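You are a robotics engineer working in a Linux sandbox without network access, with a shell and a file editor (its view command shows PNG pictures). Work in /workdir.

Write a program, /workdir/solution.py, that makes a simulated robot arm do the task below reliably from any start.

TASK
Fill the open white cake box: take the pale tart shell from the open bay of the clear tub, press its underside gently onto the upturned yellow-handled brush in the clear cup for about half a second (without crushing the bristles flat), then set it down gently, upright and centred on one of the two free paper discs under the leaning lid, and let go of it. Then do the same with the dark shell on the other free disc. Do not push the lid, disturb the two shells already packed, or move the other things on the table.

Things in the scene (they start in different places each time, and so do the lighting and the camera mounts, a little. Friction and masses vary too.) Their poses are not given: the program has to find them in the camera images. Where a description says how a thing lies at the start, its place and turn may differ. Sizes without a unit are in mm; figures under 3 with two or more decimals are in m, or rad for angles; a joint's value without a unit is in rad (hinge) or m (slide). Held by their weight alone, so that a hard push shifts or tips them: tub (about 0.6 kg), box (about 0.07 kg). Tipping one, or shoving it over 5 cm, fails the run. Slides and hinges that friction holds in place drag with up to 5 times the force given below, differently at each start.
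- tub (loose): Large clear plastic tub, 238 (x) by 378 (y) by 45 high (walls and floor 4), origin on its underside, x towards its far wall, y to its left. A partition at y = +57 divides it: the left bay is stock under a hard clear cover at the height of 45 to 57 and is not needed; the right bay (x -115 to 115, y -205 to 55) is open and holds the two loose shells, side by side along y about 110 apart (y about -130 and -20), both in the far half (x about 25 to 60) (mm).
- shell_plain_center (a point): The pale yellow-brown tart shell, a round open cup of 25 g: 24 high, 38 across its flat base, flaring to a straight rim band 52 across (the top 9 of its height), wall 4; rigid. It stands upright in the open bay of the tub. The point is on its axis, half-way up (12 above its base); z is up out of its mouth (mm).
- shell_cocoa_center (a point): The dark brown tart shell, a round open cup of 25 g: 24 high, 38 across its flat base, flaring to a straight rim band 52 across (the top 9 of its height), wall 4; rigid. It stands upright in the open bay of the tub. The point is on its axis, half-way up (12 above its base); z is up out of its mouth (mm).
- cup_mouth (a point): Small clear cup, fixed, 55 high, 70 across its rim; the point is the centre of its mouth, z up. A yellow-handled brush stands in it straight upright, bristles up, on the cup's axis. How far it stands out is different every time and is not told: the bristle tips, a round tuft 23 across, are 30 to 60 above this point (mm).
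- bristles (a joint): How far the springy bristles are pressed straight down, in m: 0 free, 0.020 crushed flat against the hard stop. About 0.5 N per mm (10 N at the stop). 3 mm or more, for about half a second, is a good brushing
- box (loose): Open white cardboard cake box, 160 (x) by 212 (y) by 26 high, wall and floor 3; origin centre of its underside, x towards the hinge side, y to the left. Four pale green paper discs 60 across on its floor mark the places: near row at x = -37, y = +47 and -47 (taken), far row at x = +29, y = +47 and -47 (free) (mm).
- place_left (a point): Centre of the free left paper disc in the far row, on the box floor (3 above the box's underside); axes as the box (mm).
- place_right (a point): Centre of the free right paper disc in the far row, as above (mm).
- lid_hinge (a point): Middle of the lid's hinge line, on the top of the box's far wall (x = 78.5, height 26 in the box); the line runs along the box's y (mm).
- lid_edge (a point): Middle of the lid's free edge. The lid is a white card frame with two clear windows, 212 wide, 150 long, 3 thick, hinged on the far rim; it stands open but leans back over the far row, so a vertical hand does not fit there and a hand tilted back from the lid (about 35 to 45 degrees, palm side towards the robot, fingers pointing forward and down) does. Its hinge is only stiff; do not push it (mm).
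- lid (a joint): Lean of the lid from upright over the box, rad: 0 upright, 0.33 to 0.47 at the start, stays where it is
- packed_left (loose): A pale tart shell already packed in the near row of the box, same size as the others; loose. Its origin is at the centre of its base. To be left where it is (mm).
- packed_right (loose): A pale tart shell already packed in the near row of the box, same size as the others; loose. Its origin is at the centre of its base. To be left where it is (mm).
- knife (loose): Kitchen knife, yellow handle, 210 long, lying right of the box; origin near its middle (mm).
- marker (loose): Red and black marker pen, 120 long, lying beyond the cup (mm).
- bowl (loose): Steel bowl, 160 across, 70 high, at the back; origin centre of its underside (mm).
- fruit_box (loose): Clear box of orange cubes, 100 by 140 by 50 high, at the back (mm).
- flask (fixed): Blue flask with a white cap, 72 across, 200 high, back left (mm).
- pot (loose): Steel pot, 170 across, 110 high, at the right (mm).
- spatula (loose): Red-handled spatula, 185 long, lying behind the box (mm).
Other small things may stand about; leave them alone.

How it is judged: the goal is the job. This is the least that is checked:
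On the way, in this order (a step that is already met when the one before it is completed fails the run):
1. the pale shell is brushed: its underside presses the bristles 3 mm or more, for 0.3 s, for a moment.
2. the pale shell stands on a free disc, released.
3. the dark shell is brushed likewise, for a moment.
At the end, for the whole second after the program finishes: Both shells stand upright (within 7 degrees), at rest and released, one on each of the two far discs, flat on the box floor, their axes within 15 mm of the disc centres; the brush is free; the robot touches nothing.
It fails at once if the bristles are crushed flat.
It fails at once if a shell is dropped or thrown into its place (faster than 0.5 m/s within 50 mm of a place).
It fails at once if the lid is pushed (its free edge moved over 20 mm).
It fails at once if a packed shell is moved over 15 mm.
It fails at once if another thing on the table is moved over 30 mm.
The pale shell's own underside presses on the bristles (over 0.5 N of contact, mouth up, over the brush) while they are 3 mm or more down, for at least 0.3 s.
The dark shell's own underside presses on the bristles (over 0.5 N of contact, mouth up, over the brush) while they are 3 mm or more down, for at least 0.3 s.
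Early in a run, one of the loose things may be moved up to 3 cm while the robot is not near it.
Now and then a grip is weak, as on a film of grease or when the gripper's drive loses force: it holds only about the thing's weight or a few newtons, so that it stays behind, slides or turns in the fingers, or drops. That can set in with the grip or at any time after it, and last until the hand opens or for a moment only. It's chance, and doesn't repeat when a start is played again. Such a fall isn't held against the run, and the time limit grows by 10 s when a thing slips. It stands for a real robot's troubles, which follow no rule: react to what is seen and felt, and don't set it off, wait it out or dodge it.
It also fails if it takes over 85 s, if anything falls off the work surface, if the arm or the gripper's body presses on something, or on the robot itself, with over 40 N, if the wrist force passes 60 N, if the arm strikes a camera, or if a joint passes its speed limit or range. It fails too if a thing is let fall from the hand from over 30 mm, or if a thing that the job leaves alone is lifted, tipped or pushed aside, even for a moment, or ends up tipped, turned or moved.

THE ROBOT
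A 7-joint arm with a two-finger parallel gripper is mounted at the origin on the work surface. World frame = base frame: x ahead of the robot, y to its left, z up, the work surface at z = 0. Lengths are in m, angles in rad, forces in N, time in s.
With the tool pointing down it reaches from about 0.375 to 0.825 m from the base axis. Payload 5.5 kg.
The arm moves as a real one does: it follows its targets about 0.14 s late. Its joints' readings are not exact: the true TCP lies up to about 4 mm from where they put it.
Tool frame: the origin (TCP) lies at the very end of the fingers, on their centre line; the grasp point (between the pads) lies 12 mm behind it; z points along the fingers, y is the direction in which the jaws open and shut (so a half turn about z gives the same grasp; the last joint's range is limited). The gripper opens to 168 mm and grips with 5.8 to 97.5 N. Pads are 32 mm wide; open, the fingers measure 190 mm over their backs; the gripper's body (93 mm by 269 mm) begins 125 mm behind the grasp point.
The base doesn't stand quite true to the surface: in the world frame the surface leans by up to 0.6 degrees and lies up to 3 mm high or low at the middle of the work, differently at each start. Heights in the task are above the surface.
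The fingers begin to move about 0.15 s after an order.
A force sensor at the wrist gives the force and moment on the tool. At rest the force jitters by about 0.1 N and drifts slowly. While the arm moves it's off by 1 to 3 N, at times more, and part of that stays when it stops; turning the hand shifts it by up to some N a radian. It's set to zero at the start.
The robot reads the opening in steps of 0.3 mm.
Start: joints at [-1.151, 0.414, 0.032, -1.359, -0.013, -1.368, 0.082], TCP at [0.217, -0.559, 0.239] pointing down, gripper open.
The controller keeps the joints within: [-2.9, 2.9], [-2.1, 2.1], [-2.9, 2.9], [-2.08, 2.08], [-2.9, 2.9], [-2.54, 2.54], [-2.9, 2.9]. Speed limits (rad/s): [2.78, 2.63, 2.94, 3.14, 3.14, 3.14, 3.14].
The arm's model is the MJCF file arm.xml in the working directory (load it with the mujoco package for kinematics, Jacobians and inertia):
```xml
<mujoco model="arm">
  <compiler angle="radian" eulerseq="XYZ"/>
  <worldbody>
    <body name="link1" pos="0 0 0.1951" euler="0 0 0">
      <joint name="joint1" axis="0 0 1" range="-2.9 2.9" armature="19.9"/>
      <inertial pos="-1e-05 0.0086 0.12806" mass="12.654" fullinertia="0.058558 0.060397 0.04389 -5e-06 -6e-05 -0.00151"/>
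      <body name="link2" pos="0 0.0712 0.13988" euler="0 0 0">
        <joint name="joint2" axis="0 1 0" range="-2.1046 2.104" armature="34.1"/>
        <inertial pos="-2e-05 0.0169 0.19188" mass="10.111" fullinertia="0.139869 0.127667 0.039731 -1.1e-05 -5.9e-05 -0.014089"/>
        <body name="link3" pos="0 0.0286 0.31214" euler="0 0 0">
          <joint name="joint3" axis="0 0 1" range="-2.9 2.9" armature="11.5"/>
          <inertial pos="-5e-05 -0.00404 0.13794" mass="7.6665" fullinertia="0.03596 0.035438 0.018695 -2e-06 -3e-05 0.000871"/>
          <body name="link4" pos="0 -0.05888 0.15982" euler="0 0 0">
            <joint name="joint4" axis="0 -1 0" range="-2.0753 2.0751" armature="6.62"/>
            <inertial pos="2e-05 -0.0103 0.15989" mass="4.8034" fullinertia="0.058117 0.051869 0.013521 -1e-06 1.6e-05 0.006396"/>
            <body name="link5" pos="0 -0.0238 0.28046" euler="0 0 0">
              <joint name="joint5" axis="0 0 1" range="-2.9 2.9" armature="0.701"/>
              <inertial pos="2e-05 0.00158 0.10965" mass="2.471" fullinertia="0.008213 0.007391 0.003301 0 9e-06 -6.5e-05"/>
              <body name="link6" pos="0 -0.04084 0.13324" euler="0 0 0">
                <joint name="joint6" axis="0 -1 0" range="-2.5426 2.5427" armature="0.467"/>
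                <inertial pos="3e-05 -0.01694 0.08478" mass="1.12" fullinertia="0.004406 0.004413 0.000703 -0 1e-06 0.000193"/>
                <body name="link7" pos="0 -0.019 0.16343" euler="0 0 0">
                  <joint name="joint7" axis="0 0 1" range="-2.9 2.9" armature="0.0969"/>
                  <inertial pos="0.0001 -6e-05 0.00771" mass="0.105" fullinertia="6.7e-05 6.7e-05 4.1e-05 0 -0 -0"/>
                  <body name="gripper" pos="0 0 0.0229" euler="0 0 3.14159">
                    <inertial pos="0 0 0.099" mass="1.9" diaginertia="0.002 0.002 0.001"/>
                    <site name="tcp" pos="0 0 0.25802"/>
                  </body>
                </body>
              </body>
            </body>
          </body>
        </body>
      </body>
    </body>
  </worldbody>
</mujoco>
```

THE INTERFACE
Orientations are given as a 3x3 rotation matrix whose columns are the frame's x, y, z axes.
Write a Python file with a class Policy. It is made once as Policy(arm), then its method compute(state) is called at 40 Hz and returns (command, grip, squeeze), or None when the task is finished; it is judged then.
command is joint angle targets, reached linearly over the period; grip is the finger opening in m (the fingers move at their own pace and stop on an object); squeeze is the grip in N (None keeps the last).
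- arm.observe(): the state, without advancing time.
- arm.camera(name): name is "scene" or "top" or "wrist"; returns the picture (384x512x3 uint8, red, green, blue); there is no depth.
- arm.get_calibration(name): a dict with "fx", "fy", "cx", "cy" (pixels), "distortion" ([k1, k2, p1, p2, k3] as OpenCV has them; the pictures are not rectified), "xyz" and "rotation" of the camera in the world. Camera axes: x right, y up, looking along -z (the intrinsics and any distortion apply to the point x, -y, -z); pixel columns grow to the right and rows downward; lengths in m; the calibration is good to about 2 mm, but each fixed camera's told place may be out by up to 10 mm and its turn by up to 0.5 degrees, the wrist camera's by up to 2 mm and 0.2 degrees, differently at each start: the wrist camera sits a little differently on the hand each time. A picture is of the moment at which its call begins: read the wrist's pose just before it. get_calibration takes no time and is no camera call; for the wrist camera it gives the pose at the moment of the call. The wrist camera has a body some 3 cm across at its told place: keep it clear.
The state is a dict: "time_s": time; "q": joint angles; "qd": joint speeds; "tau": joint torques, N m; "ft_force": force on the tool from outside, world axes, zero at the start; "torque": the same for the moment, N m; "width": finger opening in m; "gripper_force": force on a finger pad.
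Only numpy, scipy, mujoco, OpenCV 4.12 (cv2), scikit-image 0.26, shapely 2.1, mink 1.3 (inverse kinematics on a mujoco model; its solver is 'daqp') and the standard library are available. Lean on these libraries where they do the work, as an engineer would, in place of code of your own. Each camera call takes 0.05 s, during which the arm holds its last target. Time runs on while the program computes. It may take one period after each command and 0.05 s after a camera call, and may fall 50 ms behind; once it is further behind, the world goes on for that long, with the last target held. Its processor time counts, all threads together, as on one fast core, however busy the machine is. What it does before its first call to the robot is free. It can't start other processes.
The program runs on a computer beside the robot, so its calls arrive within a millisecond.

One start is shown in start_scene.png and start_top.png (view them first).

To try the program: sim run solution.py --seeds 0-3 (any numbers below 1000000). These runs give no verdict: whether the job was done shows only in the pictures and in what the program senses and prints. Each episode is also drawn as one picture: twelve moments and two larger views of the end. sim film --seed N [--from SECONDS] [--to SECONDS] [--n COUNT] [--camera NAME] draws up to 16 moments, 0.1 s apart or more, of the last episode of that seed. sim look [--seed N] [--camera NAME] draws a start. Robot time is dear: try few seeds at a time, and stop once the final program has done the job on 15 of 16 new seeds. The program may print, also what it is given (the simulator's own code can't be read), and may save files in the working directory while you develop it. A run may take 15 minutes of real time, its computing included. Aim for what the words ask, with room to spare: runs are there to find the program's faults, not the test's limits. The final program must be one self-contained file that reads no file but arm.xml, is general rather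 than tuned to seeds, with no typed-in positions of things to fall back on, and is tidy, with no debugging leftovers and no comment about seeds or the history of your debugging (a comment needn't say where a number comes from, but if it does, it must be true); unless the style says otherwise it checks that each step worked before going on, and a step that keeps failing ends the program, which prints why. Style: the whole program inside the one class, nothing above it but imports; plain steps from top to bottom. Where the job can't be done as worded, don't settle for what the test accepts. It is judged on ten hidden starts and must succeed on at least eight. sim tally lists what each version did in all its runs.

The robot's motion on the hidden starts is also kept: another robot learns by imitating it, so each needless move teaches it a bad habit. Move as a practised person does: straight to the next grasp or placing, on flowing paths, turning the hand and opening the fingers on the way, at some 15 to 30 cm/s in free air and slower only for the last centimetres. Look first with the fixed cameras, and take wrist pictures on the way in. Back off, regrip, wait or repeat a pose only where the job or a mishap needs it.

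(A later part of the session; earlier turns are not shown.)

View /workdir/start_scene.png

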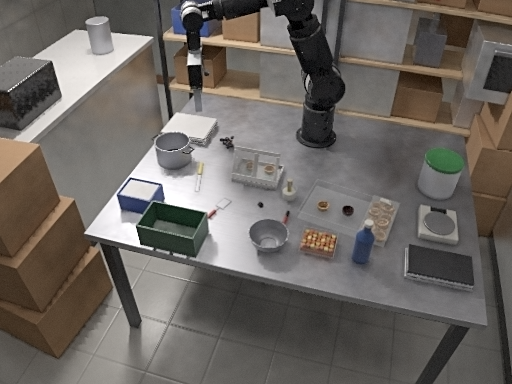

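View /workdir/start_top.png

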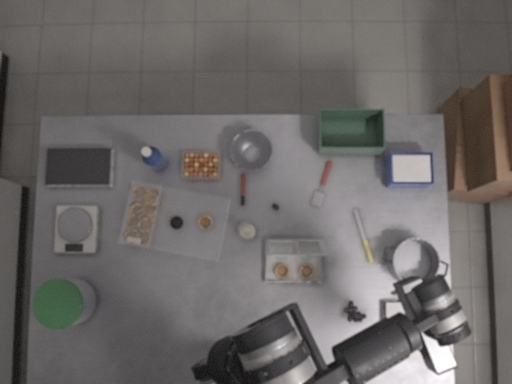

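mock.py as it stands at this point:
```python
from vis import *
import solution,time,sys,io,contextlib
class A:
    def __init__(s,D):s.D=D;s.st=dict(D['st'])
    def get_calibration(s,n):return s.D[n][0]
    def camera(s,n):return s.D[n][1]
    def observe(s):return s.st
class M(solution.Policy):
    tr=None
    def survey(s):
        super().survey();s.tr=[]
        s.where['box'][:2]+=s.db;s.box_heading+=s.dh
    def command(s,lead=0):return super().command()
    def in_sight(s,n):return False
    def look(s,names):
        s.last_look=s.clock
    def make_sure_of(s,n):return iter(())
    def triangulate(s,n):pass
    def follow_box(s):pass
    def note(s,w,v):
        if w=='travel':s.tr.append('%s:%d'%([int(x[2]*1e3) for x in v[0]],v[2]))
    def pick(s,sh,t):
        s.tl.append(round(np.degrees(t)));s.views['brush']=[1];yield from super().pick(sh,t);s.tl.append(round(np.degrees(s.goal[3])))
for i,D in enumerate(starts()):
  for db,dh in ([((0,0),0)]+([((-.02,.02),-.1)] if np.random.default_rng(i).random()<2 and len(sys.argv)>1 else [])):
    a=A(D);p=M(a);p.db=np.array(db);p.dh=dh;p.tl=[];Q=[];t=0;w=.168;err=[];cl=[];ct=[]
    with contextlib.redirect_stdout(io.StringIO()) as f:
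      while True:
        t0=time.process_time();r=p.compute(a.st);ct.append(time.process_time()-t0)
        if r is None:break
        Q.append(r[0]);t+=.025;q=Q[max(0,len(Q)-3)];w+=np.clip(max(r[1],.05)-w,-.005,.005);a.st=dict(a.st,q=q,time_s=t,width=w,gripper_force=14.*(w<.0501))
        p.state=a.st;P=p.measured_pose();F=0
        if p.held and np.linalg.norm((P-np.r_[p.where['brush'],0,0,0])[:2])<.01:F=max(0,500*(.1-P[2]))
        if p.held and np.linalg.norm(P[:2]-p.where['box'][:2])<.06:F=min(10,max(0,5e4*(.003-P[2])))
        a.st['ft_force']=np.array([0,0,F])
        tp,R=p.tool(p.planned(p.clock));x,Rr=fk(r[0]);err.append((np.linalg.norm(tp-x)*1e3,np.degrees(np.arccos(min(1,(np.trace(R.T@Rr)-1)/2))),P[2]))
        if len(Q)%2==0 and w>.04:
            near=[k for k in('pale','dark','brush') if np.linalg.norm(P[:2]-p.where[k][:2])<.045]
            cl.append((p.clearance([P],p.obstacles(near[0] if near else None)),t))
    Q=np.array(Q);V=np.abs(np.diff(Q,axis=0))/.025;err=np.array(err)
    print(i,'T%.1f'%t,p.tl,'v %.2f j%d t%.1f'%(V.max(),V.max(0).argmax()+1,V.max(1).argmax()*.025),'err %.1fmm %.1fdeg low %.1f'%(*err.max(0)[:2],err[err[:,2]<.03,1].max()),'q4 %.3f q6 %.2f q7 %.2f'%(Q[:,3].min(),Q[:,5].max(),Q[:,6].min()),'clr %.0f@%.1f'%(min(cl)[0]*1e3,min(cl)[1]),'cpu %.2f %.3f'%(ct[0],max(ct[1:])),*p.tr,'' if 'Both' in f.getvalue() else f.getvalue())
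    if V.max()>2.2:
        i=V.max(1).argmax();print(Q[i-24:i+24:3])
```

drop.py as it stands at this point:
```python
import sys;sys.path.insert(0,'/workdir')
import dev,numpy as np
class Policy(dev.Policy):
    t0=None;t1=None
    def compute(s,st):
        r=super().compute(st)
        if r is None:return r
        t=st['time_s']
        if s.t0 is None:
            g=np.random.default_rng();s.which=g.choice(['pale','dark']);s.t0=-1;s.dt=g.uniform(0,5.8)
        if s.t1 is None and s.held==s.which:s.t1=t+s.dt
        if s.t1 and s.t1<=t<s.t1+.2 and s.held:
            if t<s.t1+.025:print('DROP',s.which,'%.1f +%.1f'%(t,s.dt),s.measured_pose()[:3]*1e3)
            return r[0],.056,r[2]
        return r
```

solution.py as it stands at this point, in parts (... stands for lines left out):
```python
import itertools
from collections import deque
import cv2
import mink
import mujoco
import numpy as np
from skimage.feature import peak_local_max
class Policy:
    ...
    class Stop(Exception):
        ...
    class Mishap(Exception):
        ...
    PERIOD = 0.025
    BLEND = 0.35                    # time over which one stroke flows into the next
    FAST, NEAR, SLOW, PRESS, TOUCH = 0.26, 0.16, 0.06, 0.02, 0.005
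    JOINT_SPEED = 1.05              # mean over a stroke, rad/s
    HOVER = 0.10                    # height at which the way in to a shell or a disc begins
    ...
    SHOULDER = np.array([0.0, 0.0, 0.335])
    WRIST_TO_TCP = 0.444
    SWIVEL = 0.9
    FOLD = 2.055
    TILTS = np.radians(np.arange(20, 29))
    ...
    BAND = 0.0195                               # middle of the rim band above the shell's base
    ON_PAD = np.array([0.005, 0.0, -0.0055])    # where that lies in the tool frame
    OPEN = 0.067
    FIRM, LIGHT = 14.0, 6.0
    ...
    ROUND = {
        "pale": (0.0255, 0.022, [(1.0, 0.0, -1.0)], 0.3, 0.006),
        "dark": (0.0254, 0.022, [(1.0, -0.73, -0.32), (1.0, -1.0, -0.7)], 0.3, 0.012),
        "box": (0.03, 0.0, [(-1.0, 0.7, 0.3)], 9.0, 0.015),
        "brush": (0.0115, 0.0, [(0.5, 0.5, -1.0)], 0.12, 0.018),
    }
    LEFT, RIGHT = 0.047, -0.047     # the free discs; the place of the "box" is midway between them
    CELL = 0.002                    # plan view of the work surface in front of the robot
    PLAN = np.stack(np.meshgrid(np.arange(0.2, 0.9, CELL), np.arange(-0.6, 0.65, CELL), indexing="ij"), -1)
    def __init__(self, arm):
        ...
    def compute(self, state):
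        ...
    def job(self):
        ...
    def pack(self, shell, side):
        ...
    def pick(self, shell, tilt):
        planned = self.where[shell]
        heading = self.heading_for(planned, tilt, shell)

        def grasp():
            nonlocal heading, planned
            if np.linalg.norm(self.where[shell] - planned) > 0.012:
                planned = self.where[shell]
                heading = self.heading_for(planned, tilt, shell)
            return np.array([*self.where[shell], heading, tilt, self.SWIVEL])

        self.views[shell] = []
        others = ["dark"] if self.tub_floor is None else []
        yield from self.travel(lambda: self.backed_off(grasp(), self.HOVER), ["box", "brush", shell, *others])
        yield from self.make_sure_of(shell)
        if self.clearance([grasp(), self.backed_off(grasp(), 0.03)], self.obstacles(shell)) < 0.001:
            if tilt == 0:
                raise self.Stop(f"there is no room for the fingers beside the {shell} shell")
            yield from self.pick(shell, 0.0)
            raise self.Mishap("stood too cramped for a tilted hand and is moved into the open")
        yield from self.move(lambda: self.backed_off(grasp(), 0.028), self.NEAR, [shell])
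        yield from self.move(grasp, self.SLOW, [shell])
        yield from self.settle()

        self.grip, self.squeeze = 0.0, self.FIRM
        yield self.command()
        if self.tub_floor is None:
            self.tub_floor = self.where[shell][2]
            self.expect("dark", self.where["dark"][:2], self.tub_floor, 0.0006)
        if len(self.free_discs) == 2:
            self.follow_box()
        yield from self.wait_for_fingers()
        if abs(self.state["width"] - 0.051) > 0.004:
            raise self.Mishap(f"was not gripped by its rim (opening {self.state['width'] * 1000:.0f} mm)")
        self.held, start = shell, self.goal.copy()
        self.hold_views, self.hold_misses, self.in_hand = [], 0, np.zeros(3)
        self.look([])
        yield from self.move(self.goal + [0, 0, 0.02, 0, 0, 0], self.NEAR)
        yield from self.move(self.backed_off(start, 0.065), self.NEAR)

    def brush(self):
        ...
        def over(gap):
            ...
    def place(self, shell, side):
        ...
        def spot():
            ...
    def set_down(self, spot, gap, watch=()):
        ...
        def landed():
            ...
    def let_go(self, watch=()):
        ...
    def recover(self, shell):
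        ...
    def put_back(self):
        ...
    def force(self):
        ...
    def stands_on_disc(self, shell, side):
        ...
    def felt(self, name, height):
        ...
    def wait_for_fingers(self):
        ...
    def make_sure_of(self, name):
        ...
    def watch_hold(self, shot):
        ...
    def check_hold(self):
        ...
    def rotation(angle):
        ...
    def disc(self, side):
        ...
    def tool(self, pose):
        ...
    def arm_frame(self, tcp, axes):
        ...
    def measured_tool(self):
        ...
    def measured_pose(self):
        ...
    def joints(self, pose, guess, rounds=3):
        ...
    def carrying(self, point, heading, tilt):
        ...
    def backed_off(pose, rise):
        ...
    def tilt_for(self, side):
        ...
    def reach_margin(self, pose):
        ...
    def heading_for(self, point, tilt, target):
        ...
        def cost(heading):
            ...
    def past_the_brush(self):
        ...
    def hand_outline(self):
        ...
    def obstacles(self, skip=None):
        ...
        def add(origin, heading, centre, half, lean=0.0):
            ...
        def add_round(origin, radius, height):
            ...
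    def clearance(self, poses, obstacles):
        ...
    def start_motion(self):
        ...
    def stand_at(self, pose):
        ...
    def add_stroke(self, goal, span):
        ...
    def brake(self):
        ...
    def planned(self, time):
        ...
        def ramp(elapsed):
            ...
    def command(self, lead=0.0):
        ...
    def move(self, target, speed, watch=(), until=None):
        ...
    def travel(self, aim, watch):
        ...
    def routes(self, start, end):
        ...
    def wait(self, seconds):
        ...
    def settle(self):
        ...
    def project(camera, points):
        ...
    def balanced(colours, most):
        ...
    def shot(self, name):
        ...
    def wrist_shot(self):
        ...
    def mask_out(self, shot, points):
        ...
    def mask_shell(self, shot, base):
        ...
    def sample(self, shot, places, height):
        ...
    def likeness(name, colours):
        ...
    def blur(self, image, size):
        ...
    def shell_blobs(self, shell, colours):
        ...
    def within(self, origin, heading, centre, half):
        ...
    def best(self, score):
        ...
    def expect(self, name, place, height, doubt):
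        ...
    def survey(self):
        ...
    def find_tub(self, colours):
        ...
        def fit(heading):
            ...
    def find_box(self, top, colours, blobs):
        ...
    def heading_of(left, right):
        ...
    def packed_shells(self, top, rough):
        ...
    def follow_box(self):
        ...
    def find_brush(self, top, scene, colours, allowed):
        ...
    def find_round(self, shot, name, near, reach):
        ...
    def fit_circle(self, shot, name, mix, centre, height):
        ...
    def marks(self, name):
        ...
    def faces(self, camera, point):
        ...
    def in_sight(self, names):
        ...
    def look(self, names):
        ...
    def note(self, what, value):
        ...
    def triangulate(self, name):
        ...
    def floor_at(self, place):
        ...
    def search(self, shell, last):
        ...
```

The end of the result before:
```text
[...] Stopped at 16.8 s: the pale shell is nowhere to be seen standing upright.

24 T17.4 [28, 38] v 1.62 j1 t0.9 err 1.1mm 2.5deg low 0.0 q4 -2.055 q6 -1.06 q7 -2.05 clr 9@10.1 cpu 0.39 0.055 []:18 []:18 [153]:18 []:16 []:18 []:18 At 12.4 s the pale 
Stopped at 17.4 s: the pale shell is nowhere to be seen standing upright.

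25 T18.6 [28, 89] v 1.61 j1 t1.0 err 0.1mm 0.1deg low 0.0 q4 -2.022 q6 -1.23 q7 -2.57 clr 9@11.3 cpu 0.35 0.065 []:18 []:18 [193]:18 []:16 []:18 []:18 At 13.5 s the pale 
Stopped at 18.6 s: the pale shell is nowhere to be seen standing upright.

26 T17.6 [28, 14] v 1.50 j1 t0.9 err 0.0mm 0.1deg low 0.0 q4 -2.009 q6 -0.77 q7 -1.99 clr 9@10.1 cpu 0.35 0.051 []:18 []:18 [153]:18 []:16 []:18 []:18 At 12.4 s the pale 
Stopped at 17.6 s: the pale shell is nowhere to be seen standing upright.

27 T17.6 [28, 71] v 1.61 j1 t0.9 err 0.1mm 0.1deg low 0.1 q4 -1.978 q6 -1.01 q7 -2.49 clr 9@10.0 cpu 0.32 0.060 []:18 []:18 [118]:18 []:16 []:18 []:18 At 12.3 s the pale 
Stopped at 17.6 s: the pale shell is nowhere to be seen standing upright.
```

```bash
cd /workdir && python - <<'E'
s=open('mock.py').read()
s=s.replace("    def follow_box(s):pass\n","""    def follow_box(s):pass
    def stands_on_disc(s,a,b):return np.linalg.norm((s.where[a]-s.disc(b))[:2])<.009
    def search(s,sh,last):s.where[sh]=s.lay;return True
    def let_go(s,w=()):
        s.lay=s.goal[:3].copy();yield from super().let_go(w)
""")
s=s.replace("s.box_heading+=s.dh\n","""s.box_heading+=s.dh
        if len(sys.argv)>2:
            g=np.random.default_rng(i)
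            for sh,y in(('pale',-.15),('dark',-.02)):
                l=[(.088,y),(-.088,y),(g.uniform(-.08,.08),-.178 if y<-.1 else .028)][g.integers(3)]
                s.where[sh][:2]=s.tub+s.rotation(s.tub_heading)@l
""")
s=s.replace("        a.st['ft_force']=","        if p.held and np.linalg.norm(P[:2]-p.tub)<.2 and p.squeeze==6:F=min(10,max(0,5e4*(.003-P[2])))\n        a.st['ft_force']=")
s=s.replace("and len(sys.argv)>1 else","and len(sys.argv)==2 else")
open('mock.py','w').write(s)
E
python mock.py a b | cut -c1-230
```

```text
0 T23.4 [28, 89, 28, 94] v 1.78 j1 t1.0 err 0.1mm 0.1deg low 0.1 q4 -2.042 q6 -1.09 q7 -2.67 clr 0@5.0 cpu 0.39 0.083 []:18 [137]:18 [153]:18 [193]:18 []:18 [153]:18 
1 T23.5 [28, 71, 28, 111] v 1.65 j1 t1.1 err 0.9mm 2.2deg low 0.0 q4 -2.055 q6 -1.09 q7 -2.56 clr -2@4.9 cpu 0.38 0.035 []:18 [137]:18 [153]:18 []:18 []:18 [153]:18 
2 T23.9 [28, 11, 28, 21] v 1.59 j1 t0.9 err 0.1mm 0.1deg low 0.0 q4 -1.958 q6 -0.77 q7 -2.06 clr 1@4.6 cpu 0.27 0.020 []:18 []:18 []:18 []:18 []:18 []:18 
3 T24.2 [28, 95, 28, 92] v 1.60 j1 t1.0 err 0.1mm 0.1deg low 0.0 q4 -2.041 q6 -1.19 q7 -2.43 clr 0@5.1 cpu 0.27 0.058 []:18 []:18 [153]:18 [153]:18 []:18 [118]:18 
4 T23.4 [28, 13, 28, 100] v 1.65 j1 t0.9 err 0.1mm 0.1deg low 0.0 q4 -1.955 q6 -0.83 q7 -2.48 clr 1@5.1 cpu 0.26 0.032 []:18 []:18 []:18 [118]:18 []:18 []:18 
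5 T24.4 [28, 98, 28, 95] v 1.62 j1 t1.0 err 0.1mm 0.1deg low 0.0 q4 -1.986 q6 -1.07 q7 -2.53 clr 1@5.0 cpu 0.28 0.020 []:18 []:18 [118]:18 []:18 []:18 [118]:18 
6 T23.1 [28, 80, 23, 79] v 1.60 j1 t1.0 err 0.1mm 0.1deg low 0.1 q4 -2.043 q6 -1.04 q7 -2.69 clr 1@4.2 cpu 0.27 0.047 []:18 [137]:18 [193]:18 [193]:18 []:18 [193]:9 
7 T31.5 [28, 0, 47, 28, 72, 28, 83] v 2.25 j7 t11.2 err 0.1mm 0.1deg low 0.0 q4 -1.952 q6 -1.04 q7 -2.66 clr 1@24.1 cpu 0.27 0.019 []:18 []:18 []:17 []:18 []:18 [118]:18 []:18 []:18 [118]:18 
[[ 1.0099  0.8358 -1.3231 -1.7328  0.8494 -1.2788 -0.9814]
 [ 1.0099  0.8358 -1.3231 -1.7328  0.8494 -1.2788 -0.9814]
 [ 1.0104  0.8349 -1.3237 -1.7347  0.8505 -1.277  -0.986 ]
 [ 1.0128  0.8307 -1.3286 -1.7462  0.8588 -1.2673 -1.0156]
 [ 1.0153  0.8231 -1.3404 -1.7709  0.8803 -1.2487 -1.0856]
 [ 1.011   0.8138 -1.3577 -1.8057  0.9178 -1.2277 -1.2   ]
 [ 0.9917  0.8071 -1.3765 -1.8419  0.9686 -1.2161 -1.3472]
 [ 0.9547  0.8051 -1.3918 -1.8725  1.0244 -1.2205 -1.5083]
 [ 0.8997  0.8061 -1.3996 -1.8964  1.0789 -1.24   -1.6756]
 [ 0.8278  0.8095 -1.3979 -1.9128  1.1273 -1.2731 -1.8442]
 [ 0.7421  0.8155 -1.3858 -1.921   1.1664 -1.3172 -2.0089]
 [ 0.6466  0.8245 -1.3634 -1.9204  1.1942 -1.3687 -2.1653]
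 [ 0.5466  0.8369 -1.3319 -1.911   1.2104 -1.4239 -2.3102]
 [ 0.454   0.8538 -1.2955 -1.8955  1.2182 -1.4756 -2.4344]
 [ 0.3885  0.873  -1.2625 -1.8825  1.2245 -1.5102 -2.5219]
 [ 0.3564  0.8904 -1.2372 -1.8792  1.2347 -1.5216 -2.5708]]
8 T23.6 [28, 7, 28, 93] v 1.63 j1 t0.9 err 0.1mm 0.1deg low 0.0 q4 -1.947 q6 -0.76 q7 -2.29 clr 1@16.3 cpu 0.27 0.031 []:18 []:18 []:18 [118]:18 []:18 []:18 
9 T23.2 [28, 53, 28, 93] v 1.62 j1 t0.9 err 0.1mm 0.1deg low 0.0 q4 -1.922 q6 -1.08 q7 -2.28 clr -1@4.6 cpu 0.27 0.025 []:18 []:18 []:18 [118]:18 []:18 []:18 
10 T24.6 [28, 96, 28, 99] v 1.60 j1 t0.9 err 0.1mm 0.1deg low 0.0 q4 -1.999 q6 -1.19 q7 -2.56 clr 1@16.9 cpu 0.25 0.039 []:18 []:18 [118]:18 [118]:18 []:18 [118]:18 
11 T41.7 [28, 0, 35, 28, 77, 26, 0, 22, 26, 76] v 2.26 j7 t4.0 err 0.6mm 1.5deg low 0.1 q4 -2.055 q6 -0.81 q7 -2.75 clr 1@29.7 cpu 0.25 0.032 []:18 []:18 []:17 []:18 []:18 [153]:18 []:18 []:18 []:17 []:18 []:18 [118]:15 
[[ 0.3177  0.8716 -1.2554 -1.8479  1.104  -1.5706 -2.7491]
 [ 0.3316  0.8733 -1.2667 -1.8714  1.1159 -1.5557 -2.7385]
 [ 0.3918  0.8669 -1.3019 -1.9045  1.1327 -1.5213 -2.672 ]
 [ 0.4823  0.8587 -1.3471 -1.9376  1.1472 -1.475  -2.5643]
 [ 0.5805  0.8526 -1.3873 -1.9637  1.1536 -1.4255 -2.438 ]
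 [ 0.6803  0.8497 -1.42   -1.9817  1.1507 -1.376  -2.2971]
 [ 0.7771  0.8495 -1.4431 -1.991   1.1371 -1.3287 -2.1434]
 [ 0.8655  0.8512 -1.4553 -1.9914  1.1126 -1.2866 -1.98  ]
 [ 0.9412  0.8538 -1.4562 -1.9833  1.078  -1.2528 -1.8113]
 [ 1.0007  0.857  -1.4467 -1.9673  1.0357 -1.2297 -1.6419]
 [ 1.0412  0.8595 -1.4273 -1.9458  0.9902 -1.2169 -1.4814]
 [ 1.0604  0.8597 -1.3995 -1.928   0.9527 -1.2072 -1.3572]
 [ 1.0633  0.8607 -1.3701 -1.9215  0.9337 -1.1932 -1.2864]
 [ 1.0569  0.864  -1.3427 -1.9275  0.9341 -1.1717 -1.2653]
 [ 1.046   0.8703 -1.318  -1.9402  0.9474 -1.1467 -1.2736]
 [ 1.0339  0.8799 -1.2955 -1.9528  0.9653 -1.1236 -1.2882]]
12 T23.3 [28, 53, 28, 90] v 1.51 j1 t0.9 err 0.1mm 0.1deg low 0.0 q4 -1.981 q6 -0.99 q7 -2.34 clr -2@4.5 cpu 0.26 0.025 []:18 [137]:18 [153]:18 [118]:18 []:18 [153]:18 
13 T24.0 [28, 51, 28, 83] v 1.47 j1 t1.0 err 0.1mm 0.1deg low 0.0 q4 -1.935 q6 -1.21 q7 -2.15 clr -2@4.8 cpu 0.27 0.046 []:18 []:18 [118]:18 [118]:18 []:18 [118]:18 
14 T24.8 [28, 74, 28, 75] v 1.70 j1 t1.1 err 0.1mm 0.3deg low 0.3 q4 -2.055 q6 -0.91 q7 -2.79 clr 2@5.2 cpu 0.25 0.024 []:18 []:18 [118]:18 []:18 []:18 [118]:18 
15 T32.6 [28, 0, 56, 28, 64, 28, 95] v 1.70 j7 t11.5 err 0.1mm 0.1deg low 0.0 q4 -1.949 q6 -1.04 q7 -2.33 clr -7@9.4 cpu 0.26 0.020 []:18 []:18 []:17 []:18 []:18 [118]:18 []:18 []:18 [118]:18 
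16 T32.4 [28, 0, 35, 28, 60, 28, 77] v 2.37 j7 t11.8 err 0.1mm 0.1deg low 0.1 q4 -2.041 q6 -0.81 q7 -2.64 clr 1@24.1 cpu 0.26 0.021 []:18 []:18 []:17 []:18 []:18 [118]:18 []:18 []:18 [118]:18 
[[ 1.0797  0.8707 -1.1769 -1.5125  0.8208 -1.3083 -0.4605]
 [ 1.092   0.8651 -1.1851 -1.5332  0.8291 -1.2882 -0.4956]
 [ 1.1133  0.8557 -1.202  -1.5722  0.8488 -1.252  -0.5664]
 [ 1.1376  0.8444 -1.2262 -1.6247  0.8841 -1.207  -0.6732]
 [ 1.1553  0.8356 -1.2541 -1.6796  0.9346 -1.1672 -0.8042]
 [ 1.1614  0.8302 -1.2818 -1.7309  0.9961 -1.14   -0.9499]
 [ 1.1533  0.8274 -1.3065 -1.778   1.0653 -1.1273 -1.1086]
 [ 1.1291  0.827  -1.3267 -1.82    1.1385 -1.1314 -1.2778]
 [ 1.0873  0.8294 -1.3403 -1.856   1.2111 -1.1532 -1.4538]
 [ 1.028   0.8345 -1.3455 -1.8851  1.2776 -1.1924 -1.6313]
 [ 0.9531  0.8429 -1.3408 -1.9061  1.3335 -1.2457 -1.8041]
 [ 0.877   0.8575 -1.3275 -1.9178  1.3762 -1.3016 -1.9507]
 [ 0.821   0.8758 -1.3096 -1.9236  1.4072 -1.3402 -2.0494]
 [ 0.7934  0.8938 -1.2911 -1.9278  1.4321 -1.3531 -2.0996]
 [ 0.7874  0.9103 -1.2732 -1.9323  1.4546 -1.3462 -2.1163]
 [ 0.7866  0.9246 -1.2544 -1.9363  1.4754 -1.333  -2.1241]]
17 T21.6 [28, 70, 28, 71] v 1.64 j1 t0.9 err 0.1mm 0.1deg low 0.0 q4 -2.026 q6 -1.08 q7 -2.34 clr 2@14.7 cpu 0.33 0.053 []:18 []:18 []:18 [118]:18 []:18 []:18 
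18 T24.3 [28, 70, 28, 68] v 1.25 j1 t0.9 err 0.0mm 0.1deg low 0.0 q4 -1.954 q6 -1.04 q7 -2.08 clr 2@4.6 cpu 0.34 0.034 []:18 [137]:18 [118]:18 [118]:18 []:18 [118]:18 
19 T22.6 [28, 64, 28, 65] v 1.61 j1 t1.0 err 0.1mm 0.1deg low 0.1 q4 -2.042 q6 -1.12 q7 -2.48 clr 2@4.2 cpu 0.34 0.051 []:18 [137]:18 [153]:18 [118]:18 []:18 [153]:18 
20 T21.7 [28, 72, 28, 67] v 1.57 j1 t1.0 err 0.1mm 0.1deg low 0.0 q4 -1.980 q6 -0.98 q7 -2.19 clr 2@14.9 cpu 0.37 0.033 []:18 []:2 []:18 [118]:18 []:18 []:18 
21 T34.8 [28, 0, -16, 28, 49, 28, 109] v 2.46 j7 t12.5 err 1.2mm 2.8deg low 0.1 q4 -2.055 q6 -1.04 q7 -2.62 clr -1@10.1 cpu 0.36 0.055 []:18 []:18 []:17 []:18 []:18 [200, 200]:18 [153]:18 []:18 [200, 200]:18 
[[ 1.0324  0.8748 -1.1413 -1.4751  0.8137 -1.2674 -0.1598]
 [ 1.0672  0.8644 -1.1627 -1.5258  0.8326 -1.2168 -0.2516]
 [ 1.101   0.855  -1.1885 -1.5811  0.8643 -1.1654 -0.3629]
 [ 1.1284  0.8477 -1.2156 -1.6353  0.9077 -1.12   -0.4868]
 [ 1.1473  0.8418 -1.2423 -1.6875  0.962  -1.0828 -0.6238]
 [ 1.1557  0.8373 -1.2678 -1.7371  1.0265 -1.0564 -0.7744]
 [ 1.1512  0.8345 -1.2911 -1.7832  1.0995 -1.0438 -0.9384]
 [ 1.1321  0.834  -1.3111 -1.825   1.178  -1.048  -1.1136]
 [ 1.0966  0.8362 -1.3263 -1.8618  1.257  -1.0706 -1.2961]
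 [ 1.0443  0.8412 -1.3346 -1.8924  1.3307 -1.1115 -1.4803]
 [ 0.9802  0.8509 -1.3353 -1.9147  1.3926 -1.1661 -1.6512]
 [ 0.9222  0.8666 -1.3284 -1.9272  1.4381 -1.2158 -1.7792]
 [ 0.8848  0.8838 -1.3153 -1.9333  1.4702 -1.2427 -1.8536]
 [ 0.8692  0.9008 -1.2988 -1.9363  1.4952 -1.2455 -1.8839]
 [ 0.8636  0.9164 -1.2794 -1.938   1.5173 -1.2353 -1.8945]
 [ 0.8585  0.9309 -1.2589 -1.9389  1.5384 -1.2231 -1.9037]]
22 T32.6 [28, 0, 16, 28, 75, 28, 70] v 2.10 j7 t12.0 err 0.1mm 0.1deg low 0.0 q4 -2.010 q6 -0.97 q7 -2.83 clr 2@25.6 cpu 0.33 0.035 []:18 []:18 []:17 []:18 []:18 [118]:18 [118]:18 []:18 [118]:18 
23 T22.5 [28, 82, 28, 80] v 1.59 j1 t0.9 err 0.1mm 0.1deg low 0.1 q4 -2.035 q6 -1.04 q7 -2.56 clr 1@15.6 cpu 0.34 0.061 []:18 [137]:18 [193]:16 [153]:18 []:18 [193]:16 
24 T23.8 [28, 57, 27, 96] v 1.61 j1 t0.9 err 0.1mm 0.1deg low 0.1 q4 -2.053 q6 -1.11 q7 -2.44 clr -2@4.6 cpu 0.33 0.064 []:18 [137]:18 [200, 200]:18 [153]:18 []:18 [193]:17 
25 T34.6 [28, 0, 30, 28, 92, 28, 71] v 2.23 j7 t4.0 err 0.6mm 1.2deg low 1.2 q4 -2.055 q6 -1.04 q7 -2.86 clr 2@26.3 cpu 0.36 0.081 []:18 []:18 []:17 []:18 []:18 [193]:18 [193]:18 []:18 [200, 200]:18 
[[ 0.5216  0.8571 -1.3402 -1.9521  1.0999 -1.5033 -2.7278]
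 [ 0.5936  0.8499 -1.3799 -1.9839  1.1163 -1.4677 -2.6324]
 [ 0.6715  0.8448 -1.4168 -2.0111  1.1282 -1.4305 -2.5255]
 [ 0.7535  0.8421 -1.4498 -2.0333  1.1347 -1.3923 -2.4073]
 [ 0.8372  0.8413 -1.4775 -2.0501  1.1347 -1.3539 -2.2783]
 [ 0.9112  0.852  -1.4996 -2.055   1.1293 -1.3289 -2.1441]
 [ 0.9786  0.8674 -1.5172 -2.055   1.1206 -1.3098 -2.0076]
 [ 1.0473  0.8719 -1.525  -2.055   1.1026 -1.2817 -1.8612]
 [ 1.1173  0.8617 -1.521  -2.055   1.0721 -1.2428 -1.7026]
 [ 1.1723  0.8513 -1.5072 -2.0465  1.0331 -1.2138 -1.5422]
 [ 1.2066  0.8515 -1.4918 -2.0304  0.9978 -1.2044 -1.3951]
 [ 1.2266  0.8515 -1.4721 -2.0126  0.9649 -1.2017 -1.2634]
 [ 1.2327  0.8502 -1.4481 -2.0008  0.942  -1.1967 -1.1688]
 [ 1.2288  0.8509 -1.4228 -1.9998  0.9349 -1.1838 -1.1212]
 [ 1.219   0.8543 -1.397  -2.009   0.9427 -1.162  -1.1138]
 [ 1.2057  0.861  -1.3712 -2.0225  0.9596 -1.1369 -1.1268]]
26 T23.3 [28, 66, 28, 73] v 1.57 j1 t1.0 err 0.2mm 0.6deg low 0.1 q4 -2.055 q6 -1.14 q7 -2.30 clr 2@4.1 cpu 0.35 0.081 []:18 [137]:18 [153]:18 [153]:18 []:18 [153]:18 
27 T22.5 [28, 62, 28, 63] v 1.48 j1 t0.9 err 0.1mm 0.1deg low 0.0 q4 -1.982 q6 -1.00 q7 -2.37 clr 2@3.9 cpu 0.35 0.035 []:18 [137]:18 [118]:18 [118]:18 []:18 [118]:18
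```

```bash
cd /workdir && sed -i 's/self.obstacles(shell)) < 0.001:/self.obstacles(shell)) < 0.002:/' solution.py && sed -i 's/if t<s.t1+.025:print/if not getattr(s,"pr",0):s.pr=1;print/' drop.py && sim run drop.py --seeds 21-25 2>&1 | tail -90
```

```text
seed 21: ran (49.73 s, 0.25 s of it while the program computed)
  peaks (forces smoothed over 0.04 s; joint_speed as a share of its limit): {'wrist_N': 6.84, 'joint_speed': 0.64}
  printed:
    4.8 box [-0.1  0.2  0.   0.1]
    7.9 push [  3.7  94.9 100. ]
    At 9.7 s the pale shell has shifted in the fingers.
    19.0 box [-0.   0.2 -0.   0.1]
    23.8 floor [2.4 3.6]
    24.9 placed [ 0.2 -0.3  0.4]
    DROP dark 30.8 +2.8 [590.3  33.3  91.3]
    31.0 push [  1.6  88.2 100. ]
    At 31.3 s the dark shell did not press the bristles properly (1.6 N).
    43.0 push [  2.8  88.8 100.1]
    46.9 floor [2.9 2.7]
    48.0 placed [ 1.7 -0.2  0. ]
    Both shells brushed and packed in 48.4 s.
    log 19985
seed 22: ran (27.44 s, 0.22 s of it while the program computed)
  peaks (forces smoothed over 0.04 s; joint_speed as a share of its limit): {'wrist_N': 11.19, 'joint_speed': 0.72}
  printed:
    4.9 box [-0.1 -0.   0.3  0.1]
    DROP pale 7.4 +2.3 [428.2  -1.2  88.2]
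    8.3 push [ 3.6 71.5 82.1]
    13.1 floor [-3.4  0.3]
    14.2 placed [-1.8 -8.1  0.8]
    21.4 push [ 4.3 75.8 77.6]
    24.6 floor [-2.4 -3.3]
    25.7 placed [ 1.4 -0.4  0.2]
    Both shells brushed and packed in 26.1 s.
    log 48119
seed 23: ran (32.88 s, 0.23 s of it while the program computed)
  peaks (forces smoothed over 0.04 s; joint_speed as a share of its limit): {'wrist_N': 8.17, 'joint_speed': 0.57}
  printed:
    5.0 box [-0.1  0.1 -0.1 -0.1]
    8.4 push [  4.4  97.8 107.3]
    DROP pale 9.3 +4.0 [485.  -90.6 137. ]
    At 9.8 s the pale shell has slipped out of the fingers.
    13.1 box [ 8.8 -7.9 -0.2 -0.1]
    18.1 floor [-0.1  5.3]
    19.2 placed [-2.  -0.6  0.1]
    26.1 push [  4.   99.6 104.3]
    30.1 floor [4.  4.3]
    31.1 placed [ 0.3  0.4 -0. ]
    Both shells brushed and packed in 31.5 s.
    log 69720
seed 24: ran (39.82 s, 0.12 s of it while the program computed)
  peaks (forces smoothed over 0.04 s; joint_speed as a share of its limit): {'wrist_N': 8.17, 'joint_speed': 0.63}
  printed:
    4.8 box [ 0.2 -0.   0.  -0.2]
    DROP pale 7.7 +2.7 [ 506.6 -123.4   91.7]
    8.4 push [ 1.2 78.9 89.9]
    At 8.7 s the pale shell did not press the bristles properly (1.2 N).
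    17.8 box [ 0.1 -0.3 -0.  -0.2]
    21.4 push [ 4.3 78.7 89.9]
    25.2 floor [-1.5 -0.4]
    26.2 placed [-0.2 -0.2  0.2]
    33.4 push [ 3.8 82.4 86.9]
    37.1 floor [-0.3 -1.4]
    38.1 placed [ 1.7 -0.8 -0.2]
    Both shells brushed and packed in 38.5 s.
    log 11734
seed 25: ran (24.32 s, 0.17 s of it while the program computed)
  peaks (forces smoothed over 0.04 s; joint_speed as a share of its limit): {'wrist_N': 8.75, 'joint_speed': 0.67}
  printed:
    4.3 box [0.1 0.4 0.1 0.2]
    7.3 push [ 4.3 77.2 87.5]
    11.2 floor [0.6 2.7]
    12.3 placed [-0.4 -0.3  0.4]
    DROP dark 17.8 +1.8 [448.5 -95.6 116.3]
    18.6 push [ 3.5 83.2 84.3]
    21.6 floor [0.9 0.9]
    22.6 placed [ 1.3 -0.1  0.1]
    Both shells brushed and packed in 23.0 s.
    log 94505
seed 21 drawn, picture: /workdir/pics/film_61_21.png
seed 22 drawn, picture: /workdir/pics/film_61_22.png
seed 23 drawn, picture: /workdir/pics/film_61_23.png
seed 24 drawn, picture: /workdir/pics/film_61_24.png
seed 25 drawn, picture: /workdir/pics/film_61_25.png
5 run
```

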